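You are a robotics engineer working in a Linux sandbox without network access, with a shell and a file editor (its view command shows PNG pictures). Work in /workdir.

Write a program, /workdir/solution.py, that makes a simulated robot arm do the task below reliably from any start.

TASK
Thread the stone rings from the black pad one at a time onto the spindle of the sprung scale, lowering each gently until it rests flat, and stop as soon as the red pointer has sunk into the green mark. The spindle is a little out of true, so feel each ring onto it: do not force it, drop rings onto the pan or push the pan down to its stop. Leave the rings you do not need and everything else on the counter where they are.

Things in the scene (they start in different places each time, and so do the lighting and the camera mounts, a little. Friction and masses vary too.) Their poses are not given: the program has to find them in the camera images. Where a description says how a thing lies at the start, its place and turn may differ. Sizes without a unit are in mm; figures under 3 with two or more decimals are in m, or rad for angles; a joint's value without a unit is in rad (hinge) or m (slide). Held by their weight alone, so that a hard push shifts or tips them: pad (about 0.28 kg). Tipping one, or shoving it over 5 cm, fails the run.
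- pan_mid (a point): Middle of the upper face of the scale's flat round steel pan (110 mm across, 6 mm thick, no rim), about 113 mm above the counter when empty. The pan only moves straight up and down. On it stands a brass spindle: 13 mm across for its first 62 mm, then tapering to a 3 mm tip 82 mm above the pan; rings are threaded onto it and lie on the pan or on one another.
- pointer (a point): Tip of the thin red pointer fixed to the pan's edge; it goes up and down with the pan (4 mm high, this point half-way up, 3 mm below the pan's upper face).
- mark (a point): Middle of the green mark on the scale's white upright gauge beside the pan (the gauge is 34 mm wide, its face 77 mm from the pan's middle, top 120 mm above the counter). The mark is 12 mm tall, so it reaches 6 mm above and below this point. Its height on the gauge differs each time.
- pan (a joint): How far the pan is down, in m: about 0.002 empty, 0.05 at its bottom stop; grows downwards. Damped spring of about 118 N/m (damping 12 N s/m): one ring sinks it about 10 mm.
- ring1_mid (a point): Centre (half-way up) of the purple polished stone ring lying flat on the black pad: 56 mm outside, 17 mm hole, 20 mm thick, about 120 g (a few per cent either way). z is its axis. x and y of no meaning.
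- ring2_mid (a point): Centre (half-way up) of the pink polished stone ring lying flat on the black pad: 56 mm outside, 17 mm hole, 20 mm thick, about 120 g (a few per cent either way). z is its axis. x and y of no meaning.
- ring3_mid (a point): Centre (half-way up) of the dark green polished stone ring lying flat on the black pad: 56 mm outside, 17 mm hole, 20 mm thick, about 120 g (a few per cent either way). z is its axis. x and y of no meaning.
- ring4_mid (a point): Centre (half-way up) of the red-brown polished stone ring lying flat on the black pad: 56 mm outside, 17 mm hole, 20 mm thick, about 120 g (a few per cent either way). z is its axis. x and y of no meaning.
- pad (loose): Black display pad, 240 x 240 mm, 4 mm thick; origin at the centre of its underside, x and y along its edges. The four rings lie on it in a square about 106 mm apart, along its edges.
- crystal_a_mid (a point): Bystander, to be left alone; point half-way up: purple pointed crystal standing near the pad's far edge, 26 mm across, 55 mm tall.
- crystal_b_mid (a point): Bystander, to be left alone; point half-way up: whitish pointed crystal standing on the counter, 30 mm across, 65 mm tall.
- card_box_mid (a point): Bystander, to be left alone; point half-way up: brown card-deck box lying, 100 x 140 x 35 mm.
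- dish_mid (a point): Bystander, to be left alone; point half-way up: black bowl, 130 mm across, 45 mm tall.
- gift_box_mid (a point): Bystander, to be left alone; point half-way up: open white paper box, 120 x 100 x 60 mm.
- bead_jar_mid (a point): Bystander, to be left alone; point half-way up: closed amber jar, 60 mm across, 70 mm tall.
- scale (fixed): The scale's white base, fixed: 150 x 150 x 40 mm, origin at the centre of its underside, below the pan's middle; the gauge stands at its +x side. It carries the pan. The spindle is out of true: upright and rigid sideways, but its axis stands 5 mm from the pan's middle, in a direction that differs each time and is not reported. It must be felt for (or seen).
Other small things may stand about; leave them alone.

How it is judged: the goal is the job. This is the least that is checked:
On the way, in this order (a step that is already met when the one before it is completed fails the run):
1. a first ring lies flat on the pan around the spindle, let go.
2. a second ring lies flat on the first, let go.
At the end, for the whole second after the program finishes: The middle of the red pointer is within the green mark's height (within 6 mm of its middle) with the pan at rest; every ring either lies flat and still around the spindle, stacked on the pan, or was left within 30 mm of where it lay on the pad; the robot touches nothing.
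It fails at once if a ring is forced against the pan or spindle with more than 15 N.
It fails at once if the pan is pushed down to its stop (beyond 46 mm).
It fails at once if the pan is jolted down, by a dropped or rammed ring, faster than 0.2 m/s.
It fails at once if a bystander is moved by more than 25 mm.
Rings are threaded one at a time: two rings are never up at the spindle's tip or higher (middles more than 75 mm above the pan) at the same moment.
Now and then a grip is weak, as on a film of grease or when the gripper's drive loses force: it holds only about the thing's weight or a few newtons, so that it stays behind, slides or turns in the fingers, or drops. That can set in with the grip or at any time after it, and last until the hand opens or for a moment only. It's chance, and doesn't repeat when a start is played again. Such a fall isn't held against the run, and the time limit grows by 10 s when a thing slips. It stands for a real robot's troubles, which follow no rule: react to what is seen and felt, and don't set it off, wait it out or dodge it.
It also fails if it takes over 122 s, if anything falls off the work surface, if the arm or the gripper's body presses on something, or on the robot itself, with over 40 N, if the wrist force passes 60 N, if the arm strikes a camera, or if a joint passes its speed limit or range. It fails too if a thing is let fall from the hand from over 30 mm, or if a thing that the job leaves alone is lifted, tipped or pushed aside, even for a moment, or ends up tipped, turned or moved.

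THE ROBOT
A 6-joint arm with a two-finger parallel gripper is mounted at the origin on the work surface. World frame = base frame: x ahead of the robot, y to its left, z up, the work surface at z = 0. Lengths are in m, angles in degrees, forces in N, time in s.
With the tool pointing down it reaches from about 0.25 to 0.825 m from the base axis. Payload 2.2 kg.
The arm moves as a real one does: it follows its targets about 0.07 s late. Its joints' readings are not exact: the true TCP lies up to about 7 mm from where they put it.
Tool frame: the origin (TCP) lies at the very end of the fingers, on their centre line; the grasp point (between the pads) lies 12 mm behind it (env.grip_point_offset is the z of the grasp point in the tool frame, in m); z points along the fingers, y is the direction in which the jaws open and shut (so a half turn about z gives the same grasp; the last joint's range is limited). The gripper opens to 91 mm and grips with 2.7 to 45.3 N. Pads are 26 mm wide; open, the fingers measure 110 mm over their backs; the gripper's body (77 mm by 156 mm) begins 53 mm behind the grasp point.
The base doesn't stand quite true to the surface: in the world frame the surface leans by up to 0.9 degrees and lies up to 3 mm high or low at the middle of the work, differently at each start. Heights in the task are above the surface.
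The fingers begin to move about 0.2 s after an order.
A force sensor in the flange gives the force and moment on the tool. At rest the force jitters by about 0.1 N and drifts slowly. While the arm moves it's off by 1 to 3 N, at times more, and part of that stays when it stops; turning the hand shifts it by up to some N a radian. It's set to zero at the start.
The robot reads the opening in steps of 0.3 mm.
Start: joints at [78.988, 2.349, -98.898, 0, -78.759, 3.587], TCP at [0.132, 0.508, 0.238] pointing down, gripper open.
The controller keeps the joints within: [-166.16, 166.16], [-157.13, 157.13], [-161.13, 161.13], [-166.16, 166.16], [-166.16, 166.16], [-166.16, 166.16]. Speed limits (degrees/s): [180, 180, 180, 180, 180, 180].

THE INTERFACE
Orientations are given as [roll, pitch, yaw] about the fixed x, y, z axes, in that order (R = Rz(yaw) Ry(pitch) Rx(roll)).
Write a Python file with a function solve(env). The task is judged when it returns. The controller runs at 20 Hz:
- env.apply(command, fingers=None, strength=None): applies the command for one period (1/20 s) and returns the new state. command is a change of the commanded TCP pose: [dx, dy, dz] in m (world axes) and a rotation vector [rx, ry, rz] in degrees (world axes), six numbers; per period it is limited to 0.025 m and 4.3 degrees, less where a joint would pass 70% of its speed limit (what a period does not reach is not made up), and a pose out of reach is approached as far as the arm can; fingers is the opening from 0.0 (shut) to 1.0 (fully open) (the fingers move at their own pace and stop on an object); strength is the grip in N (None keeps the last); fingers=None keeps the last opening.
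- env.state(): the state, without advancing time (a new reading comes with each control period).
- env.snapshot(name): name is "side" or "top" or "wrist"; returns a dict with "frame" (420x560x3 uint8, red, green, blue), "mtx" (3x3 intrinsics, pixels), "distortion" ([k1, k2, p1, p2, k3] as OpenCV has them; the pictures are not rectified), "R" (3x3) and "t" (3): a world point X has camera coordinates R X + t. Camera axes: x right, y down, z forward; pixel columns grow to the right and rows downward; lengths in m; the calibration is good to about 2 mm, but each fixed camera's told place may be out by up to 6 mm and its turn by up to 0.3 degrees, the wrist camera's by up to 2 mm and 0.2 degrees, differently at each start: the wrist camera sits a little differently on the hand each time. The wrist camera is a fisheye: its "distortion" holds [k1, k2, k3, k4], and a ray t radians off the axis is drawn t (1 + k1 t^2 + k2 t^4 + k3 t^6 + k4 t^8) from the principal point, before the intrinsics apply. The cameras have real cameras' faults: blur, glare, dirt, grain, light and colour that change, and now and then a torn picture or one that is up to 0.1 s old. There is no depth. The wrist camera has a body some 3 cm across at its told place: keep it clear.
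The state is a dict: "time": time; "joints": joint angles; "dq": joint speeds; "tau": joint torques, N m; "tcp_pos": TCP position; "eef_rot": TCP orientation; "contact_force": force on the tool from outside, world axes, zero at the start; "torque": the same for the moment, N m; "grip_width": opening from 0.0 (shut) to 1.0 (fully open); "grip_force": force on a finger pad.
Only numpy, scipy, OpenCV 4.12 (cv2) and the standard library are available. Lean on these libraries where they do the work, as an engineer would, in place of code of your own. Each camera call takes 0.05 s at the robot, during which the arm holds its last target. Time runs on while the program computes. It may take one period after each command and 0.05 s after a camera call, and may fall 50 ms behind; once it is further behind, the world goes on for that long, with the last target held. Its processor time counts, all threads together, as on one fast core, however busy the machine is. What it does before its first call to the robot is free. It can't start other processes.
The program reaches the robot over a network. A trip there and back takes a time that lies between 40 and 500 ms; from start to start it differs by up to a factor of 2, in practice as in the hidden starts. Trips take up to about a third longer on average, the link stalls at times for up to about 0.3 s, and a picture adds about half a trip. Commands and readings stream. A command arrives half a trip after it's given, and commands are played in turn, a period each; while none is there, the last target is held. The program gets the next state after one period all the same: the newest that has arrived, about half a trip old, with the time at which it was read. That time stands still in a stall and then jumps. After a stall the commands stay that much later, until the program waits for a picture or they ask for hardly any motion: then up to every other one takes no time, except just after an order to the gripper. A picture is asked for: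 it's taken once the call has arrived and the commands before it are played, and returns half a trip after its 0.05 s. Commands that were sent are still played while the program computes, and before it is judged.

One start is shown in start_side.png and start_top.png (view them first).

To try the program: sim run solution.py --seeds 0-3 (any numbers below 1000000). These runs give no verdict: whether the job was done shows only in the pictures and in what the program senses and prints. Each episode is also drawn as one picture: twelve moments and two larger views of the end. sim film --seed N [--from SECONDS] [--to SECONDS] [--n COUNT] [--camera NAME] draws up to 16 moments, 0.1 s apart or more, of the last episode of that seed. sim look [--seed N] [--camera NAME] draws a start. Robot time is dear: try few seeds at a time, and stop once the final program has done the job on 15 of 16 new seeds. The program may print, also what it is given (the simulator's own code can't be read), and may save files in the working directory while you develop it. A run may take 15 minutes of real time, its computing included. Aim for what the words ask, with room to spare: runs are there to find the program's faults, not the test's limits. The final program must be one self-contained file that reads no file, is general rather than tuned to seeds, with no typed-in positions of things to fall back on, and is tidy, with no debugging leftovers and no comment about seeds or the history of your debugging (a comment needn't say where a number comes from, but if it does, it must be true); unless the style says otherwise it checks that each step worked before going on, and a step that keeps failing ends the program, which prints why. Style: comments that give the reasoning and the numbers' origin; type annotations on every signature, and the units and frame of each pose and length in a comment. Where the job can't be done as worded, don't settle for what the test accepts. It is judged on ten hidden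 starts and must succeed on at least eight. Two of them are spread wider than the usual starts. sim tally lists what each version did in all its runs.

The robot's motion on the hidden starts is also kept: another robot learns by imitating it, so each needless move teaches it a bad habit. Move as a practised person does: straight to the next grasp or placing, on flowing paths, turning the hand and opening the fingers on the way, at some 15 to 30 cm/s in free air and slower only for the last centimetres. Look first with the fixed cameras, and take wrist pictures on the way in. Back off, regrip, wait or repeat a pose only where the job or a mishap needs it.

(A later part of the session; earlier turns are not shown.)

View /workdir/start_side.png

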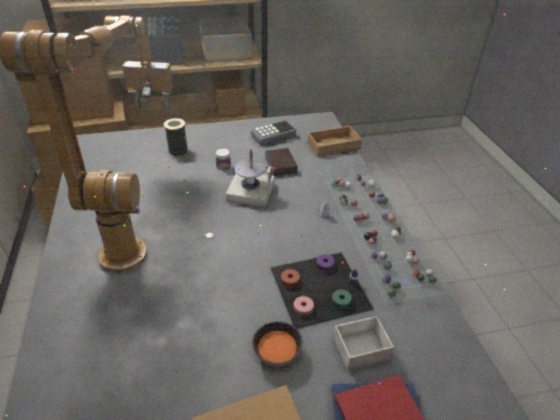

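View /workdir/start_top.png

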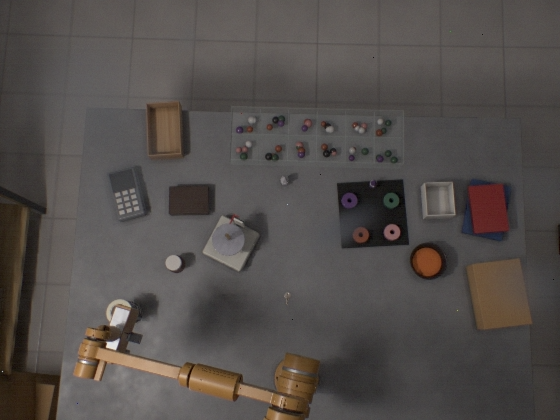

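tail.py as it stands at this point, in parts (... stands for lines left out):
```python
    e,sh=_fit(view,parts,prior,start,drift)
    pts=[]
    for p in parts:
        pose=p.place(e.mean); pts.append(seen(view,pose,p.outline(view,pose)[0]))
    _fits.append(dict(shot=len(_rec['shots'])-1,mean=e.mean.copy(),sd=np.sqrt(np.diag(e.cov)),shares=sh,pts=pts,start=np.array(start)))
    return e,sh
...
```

```bash
cd /workdir; cat > chroma.py <<'E'
from solution import *
from geo import *
D=[]
for f in sorted(glob.glob('data/run_*')):
    r=pickle.load(open(f,'rb'))
    for x in r['fits']:
        if len(x['mean'])!=5 or x['mean'][2]>.1: continue
        s=r['shots'][x['shot']];v=View(s);y=cv2.cvtColor(cv2.GaussianBlur(s['frame'].astype(np.float32),(0,0),.6),cv2.COLOR_RGB2YCrCb);u=[]
        for im in (y*[1,0,0],y*[0,1,1]):
            P=Part(lambda q:(np.eye(3),q),ring_outline,im.astype(np.float32));e,_=fit(v,[P],Estimate(x['mean'][:3],np.eye(3)*.003**2),x['mean'][:3]);u.append(v.project(e.mean[None])[0])
        D.append(u[1]-u[0])
print(np.median(D,0),np.std(D,0))
# spindle: tint against plain colour edges, per view
for f in sorted(glob.glob('data/run_*')):
    r=pickle.load(open(f,'rb'));sc=Scale(np.zeros(2),0);F=[x for x in r['fits'] if len(x['mean'])==10 and x['mean'][9]<1e-3];o=[]
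    if len(F)<2: continue
    for x in F:
        v=View(r['shots'][x['shot']]);R,t=sc.spindle_pose(F[-1]['mean']);ring=circle(24)
        C=np.vstack([np.c_[a*ring,np.full(24,h)] for a,h in ((SPINDLE_R,0),(SPINDLE_R,SHOULDER_H),(TIP_R,TIP_H))])
        for im in (v.tint('yellow'),v.rgb):
            e,sh=fit(v,[Part(lambda q:(R,t+R@np.r_[q,0]),hull_outline(C),im)],Estimate(np.zeros(2),np.eye(2)*.003**2),np.zeros(2));o.append((e.mean*1e3).round(1))
    print(f[9:14],*o)
E
python3 chroma.py
```

```text
[ 0.0783 -0.1114] [0.3733 0.6585]
12209 [ 0.1 -0.2] [0.6 0.3] [-0.3  0.3] [ 0.3 -0.3]
19417 [-0.  -0.3] [ 0.1 -0. ] [-0.1  0.1] [ 0.3 -0.4]
41380 [ 0.3 -0.6] [ 0.8 -0.1] [ 0.5 -0.9] [ 0.1 -0.6]
64854 [ 0.4 -0.6] [ 0.6 -0. ] [ 0.1 -0.1] [ 0.1 -0.5]
72725 [ 0.4 -0.1] [ 0.5 -0.1] [-0.4  0.2] [ 1.7 -2.5]
```

```bash
cd /workdir; cp solution.py old_v2.py; cat > solution.py <<'E'
"""Thread stone rings onto the spindle of a sprung scale until its pointer is in the green mark.

The fixed cameras place the rings and the scale roughly. Everything exact comes from fitting the
parts' known outlines in wrist pictures. The spindle and the ring in the hand are measured by the
same camera with the hand turned the same way, so the errors of the camera's mount and of the
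joints' readings mostly cancel. The force sensor wanders by about a ring's weight, too much to find
the soft pan by touch, so the height to let go at is computed; sideways, the hand feels the spindle
and gives way to it.

Lengths are in m, angles in rad, forces in N, times in s. Frames:
  world  the robot's base frame;
  scale  origin in the middle of the empty pan's upper face, x towards the gauge, z up;
  tool   origin at the TCP, x towards the wrist camera, y along the jaws, z along the fingers.
"""
from __future__ import annotations

from collections import deque
from dataclasses import dataclass
from typing import Any, Callable, Sequence

import cv2
import numpy as np
from scipy import linalg, ndimage, signal
from scipy.spatial.transform import Rotation

cv2.setNumThreads(1)        # all threads' time counts, so more of them only add overhead

Array = np.ndarray
Box = tuple[Sequence[float], Sequence[float]]       # centre and half sizes, m

# Sizes from the task description (m).
RING_R, HOLE_R, RING_H = 0.028, 0.0085, 0.020
PAD_HALF, PAD_H = 0.120, 0.004
BASE_HALF, BASE_H = 0.075, 0.040
PAN_R, PAN_TOP = 0.055, 0.113                       # PAN_TOP: the empty pan, above the counter
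SPINDLE_R, TIP_R = 0.0065, 0.0015
SHOULDER_H, TIP_H = 0.062, 0.082                    # where the taper starts and ends, above the pan
POINTER_DROP = 0.003                                # the pointer's middle, below the pan's face
MARK_HALF = 0.006
SINK = 0.010                                        # of the pan, per ring
PAN_TRAVEL = 0.044                                  # from empty until it counts as at its stop
FULL_OPENING = 0.091
RING_COUNT, FEWEST_RINGS = 4, 2                     # the task always needs two rings or more

# Sizes measured in pictures (m, scale frame). The pointer is an L that reaches round to the
# gauge's outer face, where the mark is a raised block; the mark's height is found at run time.
POINTER_ARM: Box = ((0.068, 0.022, -POINTER_DROP), (0.018, 0.002, 0.002))
POINTER_ELBOW: Box = ((0.081, 0.022, -POINTER_DROP), (0.005, 0.002, 0.002))     # the arm's end
POINTER_BAR: Box = ((0.0845, 0.014, -POINTER_DROP), (0.0015, 0.010, 0.002))
MARK_BOX: Box = ((0.077, -0.002, 0.0), (0.003, 0.015, MARK_HALF))
COLLAR_R = 0.030            # black disc on the base, under the pan
RIM_R = 0.02745             # a ring's outline: facets and a bevel make it less than RING_R


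class Failure(Exception):
    """A step cannot be done; the message says why."""


def turn(yaw: float) -> Array:
    """3x3 rotation by yaw (rad) about the z axis."""
    return cv2.Rodrigues(np.array([0.0, 0.0, yaw]))[0]


def tilted(tilt: Array) -> Array:
    """3x3 rotation for a tilt (rad) about the world x and y axes."""
    return cv2.Rodrigues(np.array([tilt[0], tilt[1], 0.0]))[0]


def circle(count: int) -> Array:
    """count x 2 unit vectors, evenly spaced."""
    angles = np.linspace(0, 2 * np.pi, count, endpoint=False)
    return np.c_[np.cos(angles), np.sin(angles)]


# ===================================== Pictures =====================================

BODY_ROW = 322      # from about this row down, the gripper's body fills the wrist picture


@dataclass
class Grid:
    """A level raster (world xy, m): columns run along x, rows along y."""
    low: Array
    high: Array
    step: float

    @property
    def size(self) -> tuple[int, int]:
        """Number of columns and of rows."""
        columns, rows = np.round((self.high - self.low) / self.step).astype(int) + 1
        return int(columns), int(rows)

    def place(self, row: float, column: float) -> Array:
        """World xy (m) of a cell."""
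        return self.low + self.step * np.array([column, row])

    def places(self) -> Array:
        """World xy (m) of all cells, (rows, columns, 2)."""
        return self.low + self.step * np.dstack(np.meshgrid(*map(np.arange, self.size)))

    def cell(self, xy: Array) -> Array:
        """(column, row) of world xy (m)."""
        return (xy - self.low) / self.step


def around(point: Array, half: float, step: float) -> Grid:
    """A square raster reaching half (m) either way from a world point (m)."""
    return Grid(point[:2] - half, point[:2] + half, step)


class View:
    """One picture with its calibration."""

    def __init__(self, shot: dict[str, Any]) -> None:
        self.mtx = np.asarray(shot["mtx"], float)
        self.distortion = np.asarray(shot["distortion"], float)
        self.rot = np.asarray(shot["R"], float)         # world -> camera
        self.shift = np.asarray(shot["t"], float)       # m, camera frame
        self.eye = -self.rot.T @ self.shift             # m, world frame
        self.model = cv2.fisheye if len(self.distortion) == 4 else cv2
        self.rgb = cv2.GaussianBlur(np.asarray(shot["frame"], np.float32), (0, 0), 0.6)
        # The scene is mostly grey, so its median hue is the light's colour cast. Take that out
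        # and bring the counter to mid grey, so that thresholds hold from dusk to glare.
        scene = self.rgb[:BODY_ROW:4, ::4].reshape(-1, 3) + 1
        self.rgb /= np.median(scene / scene[:, 1:2], axis=0)
        self.rgb *= 128 / max(float(np.percentile(scene[:, 1], 75)), 8.0)

    def project(self, points: Array) -> Array:
        """Pixels (..., 2) of world points (..., 3) in m."""
        local = (points.reshape(-1, 3) @ self.rot.T + self.shift).reshape(-1, 1, 3)
        pixels, _ = self.model.projectPoints(local, np.zeros(3), np.zeros(3), self.mtx,
                                             self.distortion)
        return pixels.reshape(points.shape[:-1] + (2,))

    def at_height(self, point: Array, z: float) -> Array:
        """The world point (m) at height z (m) on the line of sight to point (world, m)."""
        return self.eye + (point - self.eye) * (z - self.eye[2]) / (point[2] - self.eye[2])

    def flatten(self, image: Array, grid: Grid, z: float) -> Array:
        """The image as from straight above, true to size for things at world height z (m)."""
        plane = np.array([[grid.step, 0, grid.low[0]], [0, grid.step, grid.low[1]], [0, 0, z]])
        to_camera = self.rot @ plane + np.outer(self.shift, [0, 0, 1])
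        maps = self.model.initUndistortRectifyMap(self.mtx, self.distortion,
                                                  np.linalg.inv(to_camera), np.eye(3),
                                                  grid.size, cv2.CV_32FC1)
        return cv2.remap(image, *maps, cv2.INTER_LINEAR, borderMode=cv2.BORDER_REPLICATE)

    def tint(self, colour: str) -> Array:
        """How red, green or yellow each pixel is; about 0 for greys and for other colours."""
        red, green, blue = cv2.split(self.rgb)
        excess = {"red": red - np.maximum(green, blue),
                  "green": green - np.maximum(red, blue),
                  "yellow": (red + green) / 2 - blue}[colour]
        return np.maximum(excess, -4) / (cv2.blur(red + green + blue, (9, 9)) / 3 + 40)


def sample(image: Array, pixels: Array) -> Array:
    """Bilinear samples of an image at pixels (a, b, 2)."""
    return cv2.remap(image, pixels.astype(np.float32), None, cv2.INTER_LINEAR,
                     borderMode=cv2.BORDER_REPLICATE)


def thin_things(tint: Array, width: int, limit: float) -> Array:
    """The part of a tint image narrower than width pixels, scaled to reach 1 at limit."""
    return np.clip(cv2.morphologyEx(tint, cv2.MORPH_TOPHAT, np.ones((width, width))) / limit, 0, 1)


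def edge_field(image: Array) -> Array:
    """Edge directions of a colour image as doubled-angle vectors (rows, columns, 2).

    Their length is near 1 for every edge clear of the grain, so that a faint outline in a
    washed-out picture counts as much as a strong one.
    """
    smooth = cv2.GaussianBlur(image, (0, 0), 0.8)
    dx, dy = cv2.Sobel(smooth, -1, 1, 0), cv2.Sobel(smooth, -1, 0, 1)
    power = (dx * dx + dy * dy).sum(2)
    grain = 4 * float(np.median(power)) + 30
    doubled = np.dstack([(dx * dx - dy * dy).sum(2), 2 * (dx * dy).sum(2)])
    return doubled / (power + grain)[..., None]


def mean_at(image: Array, offsets: Array, step: float, weights: Array | float = 1.0) -> Array:
    """For every cell of a raster (step in m), the weighted mean at offsets (n, 2; m) from it."""
    cells = np.round(offsets / step).astype(int)
    reach = int(np.abs(cells).max())
    kernel = np.zeros((2 * reach + 1, 2 * reach + 1), np.float32)
    np.add.at(kernel, (cells[:, 1] + reach, cells[:, 0] + reach), weights / len(cells))
    return cv2.filter2D(image, -1, kernel, borderType=cv2.BORDER_REPLICATE)


def outline_score(edges: Array, offsets: Array, normals: Array, step: float) -> Array:
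    """How well (up to 1) an outline, offsets (m) with unit normals, fits at every cell."""
    doubled = normals[:, 0] ** 2 - normals[:, 1] ** 2, 2 * normals[:, 0] * normals[:, 1]
    return sum(mean_at(channel, offsets, step, weights)
               for channel, weights in zip(cv2.split(edges), doubled))


def square(half: float, yaw: float) -> tuple[Array, Array]:
    """Outline (m from the centre, world axes) and normals of a square turned by yaw (rad)."""
    normals = np.repeat(circle(4), 30, axis=0) @ turn(yaw)[:2, :2].T
    along = np.tile(np.linspace(-0.9, 0.9, 30), 4)[:, None] * normals[:, ::-1] * [-1, 1]
    return half * (normals + along), normals


def pointer_line(yaw: float) -> Array:
    """Points along the pointer's L (m from the pan's middle, world axes) at a yaw (rad)."""
    arm_y, bar_x = POINTER_ARM[0][1], POINTER_BAR[0][0]
    arm = np.linspace((PAN_R, arm_y), (bar_x, arm_y), 16)
    bar = np.linspace((bar_x, arm_y), (bar_x, POINTER_BAR[0][1] - POINTER_BAR[1][1]), 10)
    return np.vstack([arm, bar]) @ turn(yaw)[:2, :2].T


def peak(score: Array) -> tuple[int, ...]:
    """Index of the highest score."""
    return tuple(int(i) for i in np.unravel_index(np.argmax(score), score.shape))


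def peaks(score: Array, count: int, apart: int) -> list[tuple[int, ...]]:
    """(row, column) of the count best cells that lie at least `apart` cells from each other."""
    score, found = score.copy(), []
    for _ in range(count):
        found.append(peak(score))
        cv2.circle(score, found[-1][::-1], apart, float(score.min()), -1)
    return found


# ================================ Finding things roughly ================================

# The counter in front of the robot, as far as the arm reaches (world xy, m).
COUNTER_LOW, COUNTER_HIGH = np.array([0.18, -0.66]), np.array([0.90, 0.66])


@dataclass
class Pad:
    """The black pad, as the top camera has it."""
    middle: Array   # world xy, m
    yaw: float      # rad

    def inset(self, grid: Grid) -> Array:
        """How far (m) each cell lies inside the pad's edge; negative outside."""
        return PAD_HALF - np.abs((grid.places() - self.middle) @ turn(self.yaw)[:2, :2]).max(2)


def ring_score(view: View, grid: Grid, z: float) -> Array:
    """How much each cell looks like the middle of a ring's upper face at world height z (m).

    A ring in full view scores over 0.9, a disc of its size without a hole 0.67, the rest about 0.3.
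    """
    edges, ring = edge_field(view.flatten(view.rgb, grid, z)), circle(72)
    return (2 * outline_score(edges, RING_R * ring, ring, grid.step)
            + outline_score(edges, HOLE_R * ring, ring, grid.step)) / 3


def locate_rings(top: View) -> list[Array]:
    """Middles of the four rings' upper faces (world, m, good to about 20 mm)."""
    z, counter = PAD_H + RING_H, Grid(COUNTER_LOW, COUNTER_HIGH, 0.002)
    clearest = counter.place(*peak(ring_score(top, counter, z)))
    grid = around(clearest, 2 * PAD_HALF, 0.0015)       # the others share its pad
    score = ring_score(top, grid, z)
    found = peaks(score, RING_COUNT, int(1.8 * RING_R / grid.step))
    if score[found[-1]] < 0.5:
        raise Failure("fewer than four rings are to be seen")
    return [np.r_[grid.place(*cell), z] for cell in found]


def locate_pad(top: View, rings: Sequence[Array]) -> Pad:
    """The square of the pad's size round the rings (world, m)."""
    grid = around(np.mean(rings, axis=0), 0.21, 0.003)
    edges, yaws = edge_field(top.flatten(top.rgb, grid, PAD_H)), np.radians(np.arange(0, 90, 3))
    scores = np.array([outline_score(edges, *square(PAD_HALF, yaw), grid.step) for yaw in yaws])
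    best, row, column = peak(scores)
    return Pad(grid.place(row, column), float(yaws[best]))


def locate_scale(top: View, side: View, pad: Pad) -> tuple[Array, float]:
    """The pan's middle (world xy, m, good to about 20 mm) and the scale's yaw (rad).

    Outlines and colours vote, in both cameras, since glare or dusk can hide any one of them.
    """
    grid, ring = Grid(COUNTER_LOW, COUNTER_HIGH, 0.003), circle(90)     # a cell is about a pixel
    step = grid.step
    cues = []
    for view in (top, side):
        brass = thin_things(view.tint("yellow"), 9, 0.15)
        spindle = np.mean([view.flatten(brass, grid, PAN_TOP + height)
                           for height in np.linspace(0.01, 0.07, 5)], axis=0)
        pan = edge_field(view.flatten(view.rgb, grid, PAN_TOP))
        base = edge_field(view.flatten(view.rgb, grid, BASE_H))
        red = view.flatten(thin_things(view.tint("red"), 7, 0.12), grid, PAN_TOP - POINTER_DROP)
        round_parts = (outline_score(pan, PAN_R * ring, ring, step)
                       + 0.6 * cv2.dilate(spindle, np.ones((3, 3))))
        if view is side:        # from above, the pan hides the collar
            round_parts += outline_score(base, COLLAR_R * ring, ring, step)
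        cues.append((round_parts, base, red))

    def tally(votes: Sequence[Array]) -> Array:
        """Sum of both cameras' votes, whose calibrations may disagree by some 12 mm (4 cells)."""
        return sum(cv2.dilate(vote, np.ones((9, 9))) + 0.2 * vote for vote in votes)

    # The round parts name a few candidates; the square base and the pointer decide and give yaw.
    off_pad = pad.inset(grid) < -BASE_HALF / 2
    results = []
    for row, column in peaks(tally([cue[0] for cue in cues]) * off_pad, 3, 20):
        first = max(row - 40, 0), max(column - 40, 0)
        crop = np.s_[first[0]:row + 41, first[1]:column + 41]
        for yaw in np.radians(np.arange(-72, 73, 6)):
            total = tally([parts[crop] + outline_score(base[crop], *square(BASE_HALF, yaw), step)
                           + mean_at(red[crop], pointer_line(yaw), step)
                           for parts, base, red in cues])
            cell = peak(total)
            results.append((total[cell], grid.place(*np.add(first, cell)), float(yaw)))
    score, middle, yaw = max(results, key=lambda result: result[0])
    if score < 3.0:     # the scale scores 4 to 7, other things about 3
        raise Failure("the scale is not to be seen")
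    return middle, yaw


# ========================== Fitting outlines in wrist pictures ==========================

Pose = tuple[Array, Array]      # body -> world: 3x3 rotation, and origin in m
# Points of an outline (body frame, m) and its outward unit normals in the picture.
Outline = Callable[[View, Pose], tuple[Array, Array]]


@dataclass
class Estimate:
    """Parameters with their covariance."""
    mean: Array
    cov: Array


@dataclass
class Part:
    """Something to fit: how the parameters place it, its outline, and the image that shows it."""
    place: Callable[[Array], Pose]
    outline: Outline
    image: Array                    # a tint that falls off outwards, or colours with any edge
    hidden: Array | None = None     # image that is 1 where something covers the part


def seen(view: View, poses: Sequence[Pose], points: Array) -> Array:
    """Pixels (poses, points, 2) of a body's points (body frame, m) in each of the poses."""
    return view.project(np.array([points @ rot.T + origin for rot, origin in poses]))


def hull_outline(corners: Array) -> Outline:
    """The outline of the convex body with these corners (body frame, m)."""
    def outline(view: View, pose: Pose) -> tuple[Array, Array]:
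        pixels = seen(view, [pose], corners)[0]
        order = cv2.convexHull(pixels.astype(np.float32), returnPoints=False).ravel()
        loop = np.r_[order, order[0]]
        sides = np.diff(pixels[loop], axis=0)
        lengths = np.r_[0, np.cumsum(np.linalg.norm(sides, axis=1))]
        stations = np.arange(0.5, lengths[-1], 1.5)     # pixels along the outline
        points = np.column_stack([np.interp(stations, lengths, axis) for axis in corners[loop].T])
        along = sides[np.searchsorted(lengths, stations) - 1]
        return points, along[:, ::-1] * [1, -1] / np.linalg.norm(along, axis=1, keepdims=True)
    return outline


def box_outline(box: Box) -> Outline:
    """The outline of a box (body frame, m)."""
    signs = 2 * np.array(list(np.ndindex(2, 2, 2))) - 1
    return hull_outline(np.array(box[0]) + np.array(box[1]) * signs)


def ring_outline(view: View, pose: Pose) -> tuple[Array, Array]:
    """The visible rims of a ring whose body frame has its origin in the upper face's middle."""
    eye = (view.eye - pose[1]) @ pose[0]        # m, body frame
    points, outward = [], []
    for radius, sign, count in ((RIM_R, 1, 96), (HOLE_R, -1, 48)):
        ring = np.c_[circle(count), np.zeros(count)]
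        # Apparent width (m) of the wall below each rim point; negative where it faces away.
        wall = sign * (ring @ eye - radius) * RING_H / (eye[2] + RING_H)
        lower = radius * ring - [0, 0, RING_H]
        through = lower + (eye - lower) * RING_H / (eye[2] + RING_H)
        in_sight = (sign > 0) | (np.linalg.norm(through[:, :2], axis=1) < HOLE_R - 0.001)
        # A wall under 2 mm wide blurs into one edge with its rim, so neither is used.
        upper_ok, lower_ok = (wall < 0.0003) | (wall > 0.002), (wall > 0.002) & in_sight
        points += [radius * ring[upper_ok], lower[lower_ok]]
        outward += [sign * ring[upper_ok], sign * ring[lower_ok]]
    rims = np.vstack(points)
    onward = rims + 1e-4 * np.cross(np.vstack(outward), [0, 0, 1])
    along = seen(view, [pose], onward)[0] - seen(view, [pose], rims)[0]
    return rims, along[:, ::-1] * [1, -1] / np.linalg.norm(along, axis=1, keepdims=True)


def find_edges(image: Array, pixels: Array, normals: Array, reach: float) -> tuple[Array, Array]:
    """Distance (pixels, along each normal) to the best edge within reach, and its weight 0..1."""
    steps = np.arange(-reach - 1.5, reach + 1.6, 0.25)
    profile = sample(image, pixels[:, None] + steps[:, None] * normals[:, None])
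    slope = ndimage.gaussian_filter1d(profile, 2.0, axis=1, order=1, mode="nearest")
    strength = np.linalg.norm(slope, axis=2) if slope.ndim == 3 else np.maximum(-slope, 0)
    crest = (strength == ndimage.maximum_filter1d(strength, 5, axis=1)) & (np.abs(steps) <= reach)
    strength = strength * crest
    best = np.argmax(strength * np.exp(-0.5 * (steps / reach) ** 2), axis=1)
    found = strength[np.arange(len(best)), best]
    # Full weight for edges of the outline's usual strength that stand clear of the grain.
    grain = 8 * float(np.median(np.abs(np.diff(slope, 2, axis=1)))) + 1e-6
    return steps[best], np.clip(found / max(0.6 * float(np.median(found)), grain), 0, 1) ** 2


def fit(view: View, parts: Sequence[Part], prior: Estimate, start: Array,
        drift: float = 0.0) -> tuple[Estimate, list[float]]:
    """Update an estimate from one picture; also gives the share of each outline that fits.

    Two kinds of nuisance are fitted along and dropped: a shift of the camera by about drift (m)
    from where the joints' readings put it, and for each part a swelling (pixels), since glare and
    blur make things look fatter or thinner all round.
    """
    size = len(start)
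    nuisance = np.r_[np.full(3, drift + 1e-6), np.full(len(parts), 0.7)]
    stiffness = np.linalg.inv(linalg.block_diag(prior.cov, np.diag(nuisance ** 2)))
    centre, values = np.r_[prior.mean, 0 * nuisance], np.r_[start, 0 * nuisance]

    def pose_of(part: Part, guess: Array) -> Pose:
        rot, origin = part.place(guess[:size])
        return rot, origin + guess[size:size + 3]

    for reach in (5.0, 3.0, 2.0, 2.0):      # pixels
        found = []
        for swell, part in enumerate(parts, start=size + 3):
            points, normals = part.outline(view, pose_of(part, values))
            guesses = np.vstack([values, values + 1e-5 * np.eye(size + 3, len(values))])
            pixels = seen(view, [pose_of(part, guess) for guess in guesses], points)
            slopes = np.zeros((len(points), len(values)))
            slopes[:, :size + 3] = ((pixels[1:] - pixels[0]) * normals).sum(2).T / 1e-5
            slopes[:, swell] = 1
            gaps, weights = find_edges(part.image, pixels[0] + values[swell] * normals, normals,
                                       reach)
            shown = ((pixels[0] > 4) & (pixels[0] < [part.image.shape[1] - 5, BODY_ROW])).all(1)
            if part.hidden is not None:
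                shown &= sample(part.hidden, pixels[:1])[0] < 0.5
            found.append((slopes[shown], gaps[shown], weights[shown]))
        slopes, gaps, weights = map(np.concatenate, zip(*found))
        change = np.zeros(len(values))
        for _ in range(8):      # least squares, reweighted (Cauchy) against reflections and dirt
            trust = weights / (1 + ((gaps - slopes @ change) / (reach / 3)) ** 2)
            information = slopes.T @ (trust[:, None] * slopes) + stiffness
            change = np.linalg.solve(information,
                                     slopes.T @ (trust * gaps) + stiffness @ (centre - values))
        values = values + change
    shares = [np.sum((weights > 0.3) & (np.abs(gaps - slopes @ change) < 1)) / max(len(gaps), 20)
              for slopes, gaps, weights in found]
    return Estimate(values[:size], np.linalg.inv(information)[:size, :size]), shares


def scan(view: View, parts: Sequence[Part], values: Array, which: int | slice,
         options: Array) -> Array:
    """values, with values[which] set to the option that best lays the parts on their edges."""
    trials = np.tile(values, (len(options), 1))
    trials[:, which] = options
    score = np.zeros(len(options))
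    for part in parts:
        points, normals = (item[::2] for item in part.outline(view, part.place(values)))
        pixels = seen(view, [part.place(trial) for trial in trials], points)
        inside, outside = (sample(part.image, pixels + side * normals) for side in (-1.5, 1.5))
        step = np.linalg.norm(inside - outside, axis=2) if inside.ndim == 3 else inside - outside
        score += (np.sign(step) * np.sqrt(np.abs(step))).mean(1)    # many faint beat a few strong
    return trials[np.argmax(score)]


def ring_part(view: View) -> Part:
    """A ring, placed by its upper face's middle (world, m) and its tilt about x and y (rad)."""
    return Part(lambda pose: (tilted(pose[3:]), pose[:3]), ring_outline, view.rgb)


def measure_lying_ring(view: View, guess: Array) -> Array | None:
    """Middle of the upper face (world, m) of the ring lying within 35 mm of guess, or None.

    The ring's apparent size and guess's height are each good to 2 or 3 mm, so both count.
    """
    grid = around(guess, 0.07, 0.001)
    score = ring_score(view, grid, guess[2])[35:-35, 35:-35]
    start = np.r_[grid.place(*np.add(peak(score), 35)), guess[2], 0, 0]
    prior = Estimate(start, np.diag(np.square([0.01, 0.01, 0.005, 0.01, 0.01])))
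    estimate, shares = fit(view, [ring_part(view)], prior, start)
    if shares[0] < 0.5:
        return None
    return view.at_height(estimate.mean[:3], 0.6 * estimate.mean[2] + 0.4 * guess[2])


def measure_held_ring(view: View, guess: Array, yaw: float) -> Array | None:
    """Pose (as in ring_part) of the ring in a hand at yaw (rad), or None.

    guess (world, m) is where its upper face is after a sound grip. After a weak one it may have
    slid down, or turned about the line between the pads; such a pose must fit clearly better.
    """
    part, (ahead, jaws, up) = ring_part(view), turn(yaw).T
    sound = np.r_[guess, 0, 0]
    slips = np.array([np.r_[guess + shift * ahead - slide * up
                            + RING_H / 2 * (tilted(angle * jaws) @ up - up), angle * jaws[:2]]
                      for shift in np.arange(-0.006, 0.0061, 0.0015)
                      for slide in np.arange(-0.004, 0.013, 0.002)
                      for angle in np.radians(np.arange(-16, 17, 8))])
    slipped = scan(view, [part], sound, slice(5), slips)
    results = []
    for start, tilt_spread, favour in ((sound, 0.004, 0.1), (slipped, 0.1, 0.0)):
        prior = Estimate(start, np.diag(np.square([0.004] * 3 + [tilt_spread] * 2)))
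        estimate, shares = fit(view, [part], prior, start)
        results.append((shares[0] + favour, estimate.mean))
    share, pose = max(results, key=lambda result: result[0])
    return pose if share > 0.45 else None


class Scale:
    """What is known of the scale, in the world frame as the arm's readings have it."""

    # The parameters: the scale frame's origin (world, m), tilt and yaw (rad); then, in the scale
    # frame (m), the spindle's foot, the mark's height and how far the pan has sunk.
    PAN, TILT, YAW, FOOT, MARK, SUNK = slice(0, 3), slice(3, 5), 5, slice(6, 8), 8, 9

    def __init__(self, middle: Array, yaw: float) -> None:
        """middle (world xy, m) and yaw (rad) are the fixed cameras' estimates."""
        self.rough = np.r_[middle, PAN_TOP, 0, 0, yaw, 0, 0, -2.5 * SINK - POINTER_DROP, 0]
        spread = [0.03, 0.03, 0.005, 0.007, 0.007, 0.2, 0.004, 0.004, 0.02, 1e-5]
        self.known = Estimate(self.rough.copy(), np.diag(np.square(spread)))

    @property
    def yaw(self) -> float:
        """Direction (world, rad) from the pan to the gauge."""
        return float(self.known.mean[self.YAW])

    def frame(self, values: Array, local: Sequence[float]) -> Pose:
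        """The scale frame that the parameters give, moved to a point (m) in it."""
        rot = tilted(values[self.TILT]) @ turn(values[self.YAW])
        return rot, values[self.PAN] + rot @ local

    def pan_pose(self, values: Array) -> Pose:
        """The frame of the pan and its pointer."""
        return self.frame(values, [0, 0, -values[self.SUNK]])

    def spindle_pose(self, values: Array) -> Pose:
        """The frame of the spindle, with its origin at the foot."""
        return self.frame(values, [*values[self.FOOT], -values[self.SUNK]])

    def mark_pose(self, values: Array) -> Pose:
        """The frame of MARK_BOX."""
        return self.frame(values, [0, 0, values[self.MARK]])

    def point(self, local: Sequence[float] = (0, 0, 0)) -> Array:
        """World position (m) of a point (m) in the scale frame."""
        return self.frame(self.known.mean, local)[1]

    def on_spindle(self, height: float) -> Array:
        """World position (m) on the spindle's axis, height (m) above the empty pan."""
        return self.point([*self.known.mean[self.FOOT], height])

    def acquire(self, view: View) -> None:
        """Correct the rough pose by searching a wrist picture for the pointer and the spindle."""
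        grid = around(self.rough[self.PAN], 0.14, 0.001)
        margin = 95     # cells that only the pointer reaches into; leaves 45 mm either way
        red = view.flatten(thin_things(view.tint("red"), 15, 0.2), grid, PAN_TOP - POINTER_DROP)
        brass = thin_things(view.tint("yellow"), 41, 0.15)
        spindle = np.min([view.flatten(brass, grid, PAN_TOP + height)
                          for height in (0.015, 0.04, 0.06)], axis=0)
        spindle = cv2.dilate(spindle, np.ones((5, 5)))      # it is 5 mm off the pan's middle
        yaws = self.rough[self.YAW] + np.radians(np.arange(-24, 25, 3))
        scores = np.array([mean_at(red, pointer_line(yaw), grid.step) + spindle / 2 for yaw in yaws])
        best, row, column = peak(scores[:, margin:-margin, margin:-margin])
        self.known.mean[:2] = grid.place(row + margin, column + margin)
        self.known.mean[self.YAW] = yaws[best]

    def measure_spindle(self, view: View) -> bool:
        """Refine the pose from a wrist picture of the empty pan; False if it does not fit."""
        ring, red = circle(24), view.tint("red")
        corners = np.vstack([np.c_[radius * ring, np.full(len(ring), height)] for radius, height in
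                             ((SPINDLE_R, 0), (SPINDLE_R, SHOULDER_H), (TIP_R, TIP_H))])
        spindle = Part(self.spindle_pose, hull_outline(corners), view.tint("yellow"))
        parts = [spindle] + [Part(self.pan_pose, box_outline(box), red)
                             for box in (POINTER_ARM, POINTER_BAR)]
        # One picture leaves the distance along its line of sight open, and the spindle's foot is
        # unknown at first. Either can be beyond the edge fit's reach, so search them first.
        least_known = np.linalg.eigh(self.known.cov[self.PAN, self.PAN])[1][:, -1]
        shifts = np.outer(np.arange(-0.014, 0.015, 0.002), least_known)
        start = scan(view, parts, self.known.mean, self.PAN, self.point() + shifts)
        feet = np.mgrid[-0.008:0.009:0.002, -0.008:0.009:0.002].reshape(2, -1).T
        start = scan(view, [spindle], start, self.FOOT, feet)
        estimate, shares = fit(view, parts, self.known, start, drift=0.0005)
        if shares[0] < 0.5 or shares[1] < 0.4:
            return False
        self.known = estimate
        return True

    def read_gauge(self, view: View) -> tuple[float, float] | None:
        """How far the pan has sunk and the pointer's height over the mark's middle (m), or None."""
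        red = view.tint("red")
        pointer = [Part(self.pan_pose, box_outline(box), red)
                   for box in (POINTER_BAR, POINTER_ELBOW)]
        start = scan(view, pointer, self.known.mean, self.SUNK, np.arange(-0.006, 0.05, 0.001))
        # The pointer may lie in front of the mark: leave out what it covers, and 3 pixels round.
        hidden = np.zeros(red.shape, np.float32)
        for part in pointer:
            pose = part.place(start)
            pixels = seen(view, [pose], part.outline(view, pose)[0])[0]
            cv2.fillConvexPoly(hidden, np.round(pixels).astype(np.int32), 1.0)
        mark = Part(self.mark_pose, box_outline(MARK_BOX), view.tint("green"),
                    cv2.dilate(hidden, np.ones((7, 7))))
        start = scan(view, [mark], start, self.MARK, np.arange(-0.06, 0.0, 0.001))
        prior = Estimate(start, self.known.cov.copy())
        prior.cov[self.SUNK, self.SUNK] = SINK ** 2
        estimate, shares = fit(view, [mark] + pointer, prior, start, drift=0.001)
        if min(shares[:2]) < 0.4:
            return None
        sunk, mark_height = estimate.mean[[self.SUNK, self.MARK]]
        return float(sunk), float(-sunk - POINTER_DROP - mark_height)


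# ====================================== Motion ======================================

PERIOD = 0.05                   # s
FREE_SPEED = 0.28               # m/s in free air
TURN_SPEED = np.radians(65)     # rad/s; the controller allows 86 degrees/s
BLEND = np.hanning(13)[1:-1] / np.hanning(13).sum()     # rounds starts and corners over 0.55 s
CAMERA = np.array([0.0669, -0.0132, -0.1516])           # the wrist camera's told place, tool, m
WRIST_LENGTH = 0.30             # m from the TCP back to the wrist's centre
REACH = 0.82                    # m from the base axis

Leg = tuple[Array, float]       # where the TCP goes next (world, m), and how fast (m/s)


def hand(yaw: float, lean: float = 0.0) -> Rotation:
    """Fingers down, camera towards yaw (world, rad), the hand leaning that way by lean (rad)."""
    return Rotation.from_euler("xyz", [np.pi, lean, yaw])


class Arm:
    """Streams smooth paths and keeps track of the commanded pose."""

    def __init__(self, env: Any) -> None:
        self.env = env
        self.states: deque[dict[str, Any]] = deque([env.state()], maxlen=10)
        self.pos = self.tcp         # commanded TCP, world, m
        self.rot = Rotation.from_euler("xyz", self.state["eef_rot"], degrees=True)
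        self.order: tuple[float | None, float | None] = (None, None)    # for the next period

    @property
    def state(self) -> dict[str, Any]:
        """The newest reading; it trails the commands by about 0.4 s."""
        return self.states[-1]

    @property
    def tcp(self) -> Array:
        """Measured TCP, world, m."""
        return np.array(self.state["tcp_pos"], float)

    @property
    def width(self) -> float:
        """Measured opening, m."""
        return float(self.state["grip_width"]) * FULL_OPENING

    def force(self, count: int) -> Array:
        """Force on the tool (world, N), averaged over the last count readings."""
        return np.mean([state["contact_force"] for state in list(self.states)[-count:]], axis=0)

    def grip(self, opening: float, strength: float) -> None:
        """Order an opening (m) and a grip force (N) along with the next command."""
        self.order = opening / FULL_OPENING, strength

    def step(self, change: Array) -> None:
        """Send one period's change: a shift (world, m) and a rotation vector (world, rad)."""
        state = self.env.apply(np.r_[change[:3], np.degrees(change[3:])], *self.order)
        self.order = None, None
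        if state["time"] > self.state["time"]:      # in a stall the same reading repeats
            self.states.append(state)
        self.pos = self.pos + change[:3]
        self.rot = Rotation.from_rotvec(change[3:]) * self.rot

    def hold(self, seconds: float) -> None:
        """Keep the present target."""
        for _ in range(round(seconds / PERIOD)):
            self.step(np.zeros(6))

    def plan(self, legs: Sequence[Leg], rot: Rotation | None = None) -> Array:
        """Changes, one a period, that flow through the legs and turn the hand to rot.

        The turn is shared out by the legs' level length, so the hand does not turn while it goes
        straight up or down between things.
        """
        shifts = np.diff([self.pos] + [goal for goal, _ in legs], axis=0)
        level = np.linalg.norm(shifts[:, :2], axis=1) + 1e-6
        twist = np.zeros(3) if rot is None else (rot * self.rot.inv()).as_rotvec()
        changes = []
        for shift, share, (_, speed) in zip(shifts, level / level.sum(), legs):
            seconds = max(np.linalg.norm(shift) / speed, share * np.linalg.norm(twist) / TURN_SPEED)
            count = max(int(np.ceil(seconds / PERIOD - 0.1)), 1)
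            changes += [np.r_[shift, share * twist] / count] * count
        return signal.convolve(np.array(changes), BLEND[:, None], method="direct")

    def play(self, changes: Array, stop_if: Callable[[], bool] | None = None) -> bool:
        """Stream a plan; if stop_if comes true, brake and give False."""
        for change in changes:
            self.step(change)
            if stop_if is not None and stop_if():
                for share in (0.85, 0.6, 0.35, 0.15):
                    self.step(share * change)
                return False
        return True

    def travel(self, legs: Sequence[Leg], rot: Rotation | None = None) -> None:
        """Flow through the legs, turning the hand to rot on the way."""
        self.play(self.plan(legs, rot))

    def look(self, camera: str = "wrist") -> View:
        """A picture at rest: the arm trails by 0.07 s and a picture may be 0.1 s old."""
        self.hold(0.15)
        view = View(self.env.snapshot(camera))
        self.states.append(self.env.state())
        return view

    def tcp_in(self, view: View) -> Array:
        """Where the TCP was (world, m) for a wrist picture, even if the state is stale."""
        rot = Rotation.from_euler("xyz", self.state["eef_rot"], degrees=True)
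        return view.eye - rot.apply(CAMERA)


# ====================================== The job ======================================

TRIES = 3
GRIP_FORCE = 20.0           # N, some 17 times a ring's weight
LOOSE_FORCE = 4.0           # N; still carries a ring, but lets the ground turn it flat
OPEN, SHUT = 0.072, 0.046   # m; shutting only this far keeps an emptied hand off the spindle
# From a ring's upper face down to the TCP (m). The fingertips stay 7 mm off the ground, and the
# spindle's tip ends 75 mm behind the TCP, where the hand is still free between the fingers.
GRIP_DEPTH = 0.013
LOOK_HEIGHT = 0.075         # m from a lying ring's upper face up to the TCP; clears the crystals
MOST_TILT = np.radians(12)  # of a ring in the fingers, that leaning the hand may make up for

# Feeling the spindle. While the arm creeps, the averaged force wanders by up to about 1.2 N
# sideways; landing a ring takes its 1.2 N of weight and 0.5 N of damping off the hand.
YIELD_FORCE = 1.0           # N sideways, above which the hand gives way
YIELD_RATE = 0.003          # m/s for each N above that
YIELD_SPEED = 0.004         # m/s at most: under half the ring's 4 mm of play while a reading travels
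PAUSE_FORCE = 2.4           # N, above which the hand stops going down

# TCP places (scale frame, m) on opposite sides of the spindle, 30 mm above its tip, so that their
# pictures triangulate it and the arm's errors largely cancel. The first is on the way from the
# start to the pad, the second on the way from the pad to the spindle.
FIRST_LOOK = (-0.025, 0.110, TIP_H + 0.030)
STATION = (0.025, -0.125, TIP_H + 0.030)
# Where the mark should be (tool frame, m) to read the gauge: in sight beside a finger, with the
# hand beyond the gauge and on its way to the pad.
MARK_IN_TOOL = np.array([-0.021, -0.098, 0.050])


def plan_grasp(top: View, pad: Pad, scale: Scale, ring: Array, offset: Array) -> tuple[float, float]:
    """The hand's yaw (rad) nearest the scale's that leaves room for it, and that room (m).

    ring is the middle of the upper face (world, m); the top picture shows things offset (world, m)
    short of where the arm finds them. Whatever differs there from the ground is an obstacle.
    """
    grid = around(ring - offset, 0.09, 0.0015)
    image = cv2.GaussianBlur(top.flatten(top.rgb, grid, ring[2] - offset[2]), (0, 0), 1.5)
    inset, radius = pad.inset(grid), np.linalg.norm(grid.places() - (ring - offset)[:2], axis=2)
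    on_pad = inset[peak(-radius)] > 0
    ground = (radius > RING_R + 0.008) & ((inset > 0.006) | (not on_pad))
    usual = np.median(image[ground & (radius < 0.06)], axis=0)
    blocked = ground & (np.abs(image - usual).max(2) > 20)
    if on_pad:      # the black bowl beside the pad would pass for pad
        blocked |= inset < -0.010
    blocked |= radius > 0.085
    room = (ndimage.distance_transform_edt(~blocked) * grid.step).astype(np.float32)

    # Footprints (tool xy, m) of the open fingers, and of the body with the bracket on its -x side.
    fingers = np.array([(x, side * (OPEN / 2 + y)) for x in (-0.013, 0, 0.013)
                        for y in (0, 0.010) for side in (-1, 1)])
    body = np.array([(x, y) for x in (-0.025, 0.025) for y in (-0.078, 0, 0.078)] + [(-0.06, 0)])
    place = (ring - scale.point())[:2] @ turn(scale.yaw)[:2, :2]    # scale frame, m
    options = []
    for change in np.radians(np.arange(-90, 91, 5)):
        to_world, to_scale = (hand(yaw).as_matrix()[:2, :2].T for yaw in (scale.yaw + change, change))
        hull = place + body @ to_scale
        clear = min(sample(room, grid.cell((ring - offset)[:2] + fingers @ to_world)[None]).min(),
                    np.abs(place + fingers @ to_scale).max(1).min() - BASE_HALF,
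                    np.linalg.norm(hull, axis=1).min() - PAN_R,
                    np.linalg.norm(hull - MARK_BOX[0][:2], axis=1).min() - 0.025,   # the gauge
                    np.linalg.norm(place + CAMERA[:2] @ to_scale) - RING_R - 0.020)  # the stack
        # 12 mm of room is plenty; short of that, a radian's turn must gain 2 mm.
        options.append((min(clear, 0.012) - 0.002 * abs(change), scale.yaw + change, float(clear)))
    return max(options)[1:]


class Job:
    """Threads rings until the pointer is in the mark."""

    def __init__(self, env: Any) -> None:
        for tries_left in reversed(range(TRIES)):
            self.top, side = View(env.snapshot("top")), View(env.snapshot("side"))
            try:
                self.rings = locate_rings(self.top)     # those not yet touched
                self.pad = locate_pad(self.top, self.rings)
                self.scale = Scale(*locate_scale(self.top, side, self.pad))
                break
            except Failure:
                if not tries_left:
                    raise
        self.arm = Arm(env)
        self.offset = np.zeros(3)   # world, m: where the arm finds a ring, less the top camera's place
        self.threaded = 0
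        self.sunk_seen = 0.0        # m, of the pan at the last reading of the gauge
        self.gap = np.inf           # m, of the pointer above the mark's middle

    def run(self) -> None:
        """The whole job; raises Failure if a step keeps failing."""
        self.survey_scale()
        # The mark reaches 6 mm either way and a ring sinks the pan by 10 mm, so the pointer is
        # within the mark, and nearest its middle, once it is less than half a ring above that.
        while self.threaded < FEWEST_RINGS or self.gap > SINK / 2:
            if not self.rings:
                raise Failure("all rings are on and the pointer is still above the mark")
            self.add_ring()
            print(f"ring {self.threaded} is on: the pointer is {1000 * self.gap:+.1f} mm "
                  "from the mark's middle")
        if self.gap < -MARK_HALF:
            raise Failure("the pointer has passed the mark")

    def observe(self, read: Callable[[View], Any]) -> Any:
        """Read a wrist picture, and another only if that gave None; None if they all do."""
        for _ in range(TRIES):
            result = read(self.arm.look())
            if result is not None:
                return result
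        return None

    def route(self, start: Array, goal: Array, depth: int = 2) -> list[Leg]:
        """Legs from start to goal (world, m): straight, but lifted where the scale is in the way."""
        points, pan = np.linspace(start, goal, 25)[1:-1], self.scale.point()
        # Lowest safe TCP height over the pan (m) by distance from its middle (m): the hand, 48 mm
        # in radius, must clear the spindle, then the stack, then the gauge.
        floor = np.interp(np.linalg.norm((points - pan)[:, :2], axis=1),
                          [0.080, 0.100, 0.140, 0.165], [TIP_H + 0.028, 0.060, 0.022, -0.030])
        lack = pan[2] + floor - points[:, 2]
        if depth == 0 or lack.max() < 0.003:
            return [(goal, FREE_SPEED)]
        via = points[lack.argmax()] + [0, 0, lack.max()]
        return self.route(start, via, depth - 1) + self.route(via, goal, depth - 1)

    def survey_scale(self) -> None:
        """Pass by the scale on the way to the pad and take its first close picture."""
        arm, scale = self.arm, self.scale
        goal = scale.point(FIRST_LOOK)
        # Things the task does not list, up to 0.24 m tall, can stand on this way: arc over them.
        rise, fall = (np.r_[(arm.pos + share * (goal - arm.pos))[:2], 0.30] for share in (0.15, 0.8))
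        arm.grip(OPEN, GRIP_FORCE)
        arm.travel([(rise, FREE_SPEED), (fall, FREE_SPEED), (goal, 0.2)], hand(scale.yaw))

        def read(view: View) -> bool | None:
            scale.acquire(view)
            return scale.measure_spindle(view) or None

        if self.observe(read) is None:
            raise Failure("cannot make out the spindle")
        self.offset[2] = scale.point()[2] - PAN_TOP

    def add_ring(self) -> None:
        """Bring the handiest ring from the pad onto the spindle, fetching it again after a mishap."""
        def cost(listed: Array) -> float:
            """Nearest first, but each mm of room lacking counts as 30 mm of way."""
            ring = listed + self.offset
            room = plan_grasp(self.top, self.pad, self.scale, ring, self.offset)[1]
            return float(np.linalg.norm(ring - self.scale.point()) + 30 * max(0.010 - room, 0))

        listed = self.rings.pop(int(np.argmin([cost(ring) for ring in self.rings])))
        ring = self.pick(listed + self.offset)
        if ring is None:
            raise Failure("cannot make out the ring on the pad")
        self.offset[:2] = (ring - listed)[:2]
        for _ in range(TRIES):
            place = self.deliver(ring)
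            if place is None:
                self.threaded += 1
                return
            ring = self.pick(place)
            if ring is None:
                ring = self.pick(self.find_fallen())
            if ring is None:
                raise Failure("the fallen ring does not lie flat")
        raise Failure("the ring keeps slipping")

    def pick(self, guess: Array) -> Array | None:
        """Grip the ring whose upper face is near guess; gives where it was (world, m), or None."""
        arm = self.arm
        yaw, room = plan_grasp(self.top, self.pad, self.scale, guess, self.offset)
        if room < 0.001:
            raise Failure("there is no room for the hand round the ring")
        arm.grip(OPEN, GRIP_FORCE)
        arm.travel(self.route(arm.pos, guess + [0, 0, LOOK_HEIGHT]), hand(yaw))
        ring = self.observe(lambda view: measure_lying_ring(view, guess))
        if ring is None:
            return None
        changes = arm.plan([(ring + [0, 0, 0.035], 0.20), (ring - [0, 0, GRIP_DEPTH], 0.11)])
        arm.play(changes[:-4])
        arm.grip(SHUT, GRIP_FORCE)      # the fingers take these last 0.2 s to start
        arm.play(changes[-4:])
        for _ in range(round(2.0 / PERIOD)):
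            arm.hold(PERIOD)
            if self.lost() or (arm.width < 2 * RING_R + 0.002 and arm.state["grip_force"] > 0.5):
                arm.pos = arm.tcp       # the arm has settled, so this is its true target
                return ring
        raise Failure("the fingers do not close on the ring")

    def lost(self) -> bool:
        """Whether the fingers have closed further than a ring allows."""
        return self.arm.width < 2 * RING_R - 0.004

    def deliver(self, ring: Array) -> Array | None:
        """Take the ring, just gripped at ring (world, m), onto the spindle.

        None once it lies there; after a mishap, where its upper face now is (world, m).
        """
        arm, scale, grasp = self.arm, self.scale, self.arm.rot
        lifted = arm.pos + [0, 0, LOOK_HEIGHT + GRIP_DEPTH]
        legs = [(arm.pos + [0, 0, 0.006], 0.06), (lifted, 0.24)]
        if not arm.play(arm.plan(legs + self.route(lifted, scale.point(STATION)), hand(scale.yaw)),
                        stop_if=self.lost):
            print("the ring slipped")
            stayed = arm.tcp[2] < lifted[2] and np.linalg.norm((arm.tcp - ring)[:2]) < 0.03
            return ring if stayed else self.find_fallen()

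        for _ in range(TRIES):
            held = self.observe(self.measure_held)
            if self.lost():
                print("the ring slipped")
                return self.find_fallen()
            if held is None or np.linalg.norm(held[3:]) > MOST_TILT:
                print("the ring does not sit square in the fingers")
                self.put_back(ring, grasp)
                return ring
            if self.thread(held):
                break
            print("the ring caught on the spindle")
            arm.travel([(self.above_tip(0.035), 0.08), (scale.point(STATION), 0.2)], hand(scale.yaw))
        else:
            self.put_back(ring, grasp)
            raise Failure("the ring keeps catching on the spindle")

        dropped = self.lost()
        if dropped:
            print("the ring slipped at the spindle")
        self.let_go()
        if not self.pan_has_sunk():
            return self.find_fallen()
        if dropped:
            self.check_stack()
        return None

    def measure_held(self, view: View) -> Array | None:
        """The held ring's middle from the TCP (world, m), then its tilt (rad); None if unclear.

        While the pan is empty, the same picture is the spindle's second.
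        """
        tcp = self.arm.tcp_in(view)
        pose = measure_held_ring(view, tcp + [0, 0, GRIP_DEPTH], self.scale.yaw)
        if pose is None or (self.threaded == 0 and not self.scale.measure_spindle(view)):
            return None
        return np.r_[pose[:3] - tilted(pose[3:])[:, 2] * RING_H / 2 - tcp, pose[3:]]

    def above_tip(self, height: float) -> Array:
        """The point (world, m) straight above the TCP, height (m) higher than the spindle's tip."""
        tip = self.scale.on_spindle(TIP_H - self.threaded * SINK)
        return np.r_[self.arm.pos[:2], tip[2] + height]

    def thread(self, held: Array) -> bool:
        """Feel the ring (as measure_held gave it) down until the pan bears it; False if it sticks."""
        arm, sunk, stack = self.arm, self.threaded * SINK, self.threaded * RING_H
        level = Rotation.from_rotvec([-held[3], -held[4], 0])

        def at(height: float) -> Array:
            """TCP (world, m) that has the ring's underside on the axis, height (m) over the pan."""
            return self.scale.on_spindle(height + RING_H / 2 - sunk) - level.apply(held[:3])

        # A ring caught on the taper takes the pan with it, and it can be a second until the hand
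        # has felt that and stopped: go no faster than the pan has room for above its stop.
        feel_speed = min(0.035, (PAN_TRAVEL - sunk) / 1.0)
        # The base joint overshoots a sideways stop by about 1 mm and sticks, so creep the last bit.
        short = (arm.pos - at(TIP_H)) * [1, 1, 0]
        short *= 0.001 / np.linalg.norm(short)
        legs = [(at(TIP_H + 0.020) + 2 * short, 0.17), (at(TIP_H - 0.005) + short, 0.07),
                (at(SHOULDER_H - 0.003) + short / 3, feel_speed)]
        if stack < SHOULDER_H - 0.025:      # once the ring is well past the taper, speed up
            legs += [(at(SHOULDER_H - 0.018), feel_speed), (at(stack + 0.002), 0.07)]
        # Follow the pan down until the spring carries all but a tenth of the ring.
        legs.append((at(stack - 0.9 * SINK), min(0.04, 1.5 * feel_speed)))

        changes, unloaded, paused = deque(arm.plan(legs, level * arm.rot)), [arm.force(1)], 0.0
        while changes and not self.lost():
            if arm.tcp[2] > at(TIP_H + 0.003)[2]:
                unloaded.append(arm.force(1))       # nothing can touch yet: the sensor's zero
                arm.step(changes.popleft())
                continue
            felt = arm.force(4) - np.mean(unloaded[-20:], axis=0)
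            sideways = float(np.linalg.norm(felt[:2]))
            speed = np.clip(YIELD_RATE * (sideways - YIELD_FORCE), 0, YIELD_SPEED)
            give = np.r_[felt[:2] / max(sideways, YIELD_FORCE) * speed * PERIOD, np.zeros(4)]
            if np.linalg.norm(felt) < PAUSE_FORCE:
                arm.step(changes.popleft() + give)
                continue
            if sideways < YIELD_FORCE and arm.tcp[2] < at(stack)[2]:
                break       # the pan already bears the ring's weight, and more
            paused += PERIOD
            if paused > 2.5 or np.linalg.norm(felt) > 8:    # 15 N would be forcing it
                return False
            arm.step(give)
        return True

    def let_go(self) -> None:
        """Open, rise clear of the spindle's tip and swing out to where the gauge's face shows."""
        arm, scale = self.arm, self.scale
        arm.grip(OPEN, GRIP_FORCE)
        arm.hold(0.3)       # the fingers start 0.2 s after the order
        # The more the hand leans outwards, the more squarely it sees the face; reach permitting.
        mark = scale.point(np.add(MARK_BOX[0], [0, 0, scale.rough[Scale.MARK]]))
        for lean in np.radians([15, 10, 5, 0]):
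            rot = hand(scale.yaw, lean)
            goal = mark - rot.apply(MARK_IN_TOOL)
            if np.linalg.norm((goal - rot.apply([0, 0, WRIST_LENGTH]))[:2]) < REACH:
                break
        arm.travel([(self.above_tip(0.022), 0.20), (goal, 0.22)], rot)

    def pan_has_sunk(self) -> bool:
        """Read the gauge: has the pan taken another ring's weight?"""
        reading = self.observe(self.scale.read_gauge)
        if reading is None:
            raise Failure("cannot make out the gauge")
        sunk, self.gap = reading
        if sunk < self.sunk_seen + 0.4 * SINK:
            return False
        self.sunk_seen = sunk
        return True

    def check_stack(self) -> None:
        """Make sure that a ring which fell on the pan went round the spindle."""
        arm, count = self.arm, self.threaded + 1
        top = self.scale.on_spindle(count * (RING_H - SINK))
        rot = hand(self.scale.yaw)
        overhead = np.r_[(top - rot.apply(CAMERA))[:2], self.scale.point(STATION)[2]]
        arm.travel(self.route(arm.pos, overhead), rot)
        ring = self.observe(lambda view: measure_lying_ring(view, top))
        if ring is None or np.linalg.norm((ring - top)[:2]) > HOLE_R:
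            raise Failure("the ring fell on the pan beside the spindle")

    def put_back(self, ring: Array, grasp: Rotation) -> None:
        """Set the ring down where it lay (world, m), held loosely so that it settles flat."""
        arm, above = self.arm, ring + [0, 0, LOOK_HEIGHT]
        arm.travel(self.route(arm.pos, above) + [(ring + [0, 0, 0.015], 0.15)], grasp)
        arm.grip(SHUT, LOOSE_FORCE)
        arm.travel([(ring - [0, 0, GRIP_DEPTH], 0.04)])
        arm.grip(OPEN, GRIP_FORCE)
        arm.hold(0.3)

    def find_fallen(self) -> Array:
        """Middle of the upper face (world, m) of the ring that fell on the counter or the pad."""
        arm, scale = self.arm, self.scale
        arm.grip(OPEN, GRIP_FORCE)
        grid, z = Grid(COUNTER_LOW, COUNTER_HIGH, 0.002), RING_H + self.offset[2]
        for camera in ("wrist", "top", "side", "top"):
            view = arm.look(camera)
            offset = self.offset * (camera != "wrist")
            score = ring_score(view, grid, z - offset[2])
            stack = view.at_height(scale.on_spindle(self.threaded * (RING_H - SINK)), z)
            for known in [ring + self.offset for ring in self.rings] + [stack]:
                score[np.linalg.norm(grid.places() - (known - offset)[:2], axis=2) < 0.035] = 0
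            if score.max() > 0.72:
                place = grid.place(*peak(score))
                on_pad = self.pad.inset(around(place + (offset - self.offset)[:2], 0, 1)).item() > 0
                return np.r_[place + offset[:2], z + PAD_H * on_pad]
            if camera == "side":        # the arm itself may hide it: move over and look again
                arm.travel(self.route(arm.pos, scale.point(FIRST_LOOK)), hand(scale.yaw))
        raise Failure("the fallen ring is not to be seen lying flat")


def solve(env: Any) -> None:
    """Do the job, or print why it could not be done."""
    try:
        Job(env).run()
    except Failure as why:
        print(f"stopped: {why}")
E
sed -i 's/pts.append(seen(view,pose,p.outline(view,pose)\[0\]))/pts.append(seen(view,[pose],p.outline(view,pose)[0])[0])/' tail.py
cat > truth.py <<'E'

_rio=Job.pan_has_sunk
def _rio2(self):
    ok=_rio(self);arm,sc=self.arm,self.scale
    print('  sunk seen %.1f'%(self.sunk_seen*1e3))
    if self.threaded>=1 and abs(self.gap)<.009:
        mark=sc.point((.077,0,-.028));back=(arm.pos.copy(),arm.rot)
        rot=hand(sc.yaw,np.radians(38));goal=mark-rot.apply([-.021,-.08,.055])
        if np.linalg.norm((goal-rot.apply([0,0,.3]))[:2])<.87:
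            arm.travel([(goal,.15)],rot);arm.hold(.3)
            print('  steep gauge',np.round(np.array(sc.read_gauge(arm.look()) or 0)*1e3,1));_rec['shots'][-1]['tag']='gauge'
            arm.travel([(back[0],.15)],back[1])
    return ok
Job.pan_has_sunk=_rio2
E
python3 t1.py >/dev/null 2>&1; sed -i 's/from part1/from solution/' t1.py; python3 t1.py | cut -c1-70; sh go.sh 0,4,6,7 truth.py
```

```text
seed 0: ran (34.28 s, 0.84 s of it while the program computed)
  peaks (forces smoothed over 0.04 s; joint_speed as a share of its limit): {'wrist_N': 2.95, 'joint_speed': 0.33}
  printed:
      sunk seen 10.6
    ring 1 is on: the pointer is +10.5 mm from the mark's middle
      sunk seen 21.6
      steep gauge [20.9  3.1]
    ring 2 is on: the pointer is +1.7 mm from the mark's middle
    rec 12209
seed 4: ran (33.39 s, 0.85 s of it while the program computed)
  peaks (forces smoothed over 0.04 s; joint_speed as a share of its limit): {'wrist_N': 2.41, 'joint_speed': 0.31}
  printed:
      sunk seen 9.8
    ring 1 is on: the pointer is +11.5 mm from the mark's middle
      sunk seen 19.7
      steep gauge [19.6  1.2]
    ring 2 is on: the pointer is +2.1 mm from the mark's middle
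    rec 72725
seed 6: ran (32.1 s, 0.82 s of it while the program computed)
  peaks (forces smoothed over 0.04 s; joint_speed as a share of its limit): {'wrist_N': 2.65, 'joint_speed': 0.18}
  printed:
      sunk seen 10.4
    ring 1 is on: the pointer is +13.2 mm from the mark's middle
      sunk seen 20.0
    ring 2 is on: the pointer is +4.9 mm from the mark's middle
    rec 71913
seed 7: ran (50.29 s, 0.84 s of it while the program computed)
  peaks (forces smoothed over 0.04 s; joint_speed as a share of its limit): {'wrist_N': 3.16, 'joint_speed': 0.34}
  printed:
      sunk seen 9.8
    ring 1 is on: the pointer is +24.8 mm from the mark's middle
      sunk seen 19.5
    ring 2 is on: the pointer is +15.3 mm from the mark's middle
      sunk seen 30.0
      steep gauge [30.5  4.1]
    ring 3 is on: the pointer is +4.7 mm from the mark's middle
    rec 36604
seed 0 drawn, picture: /workdir/pics/film_32_0.png
seed 4 drawn, picture: /workdir/pics/film_32_4.png
seed 6 drawn, picture: /workdir/pics/film_32_6.png
seed 7 drawn, picture: /workdir/pics/film_32_7.png
4 run
Traceback (most recent call last):
  File "/workdir/t1.py", line 7, in <module>
    pad=locate_pad(top);rings=locate_rings(top,pad);m,yaw=locate_scale(top,side,pad);t=time.process_time()-t
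TypeError: locate_pad() missing 1 required positional argument: 'rings'
```

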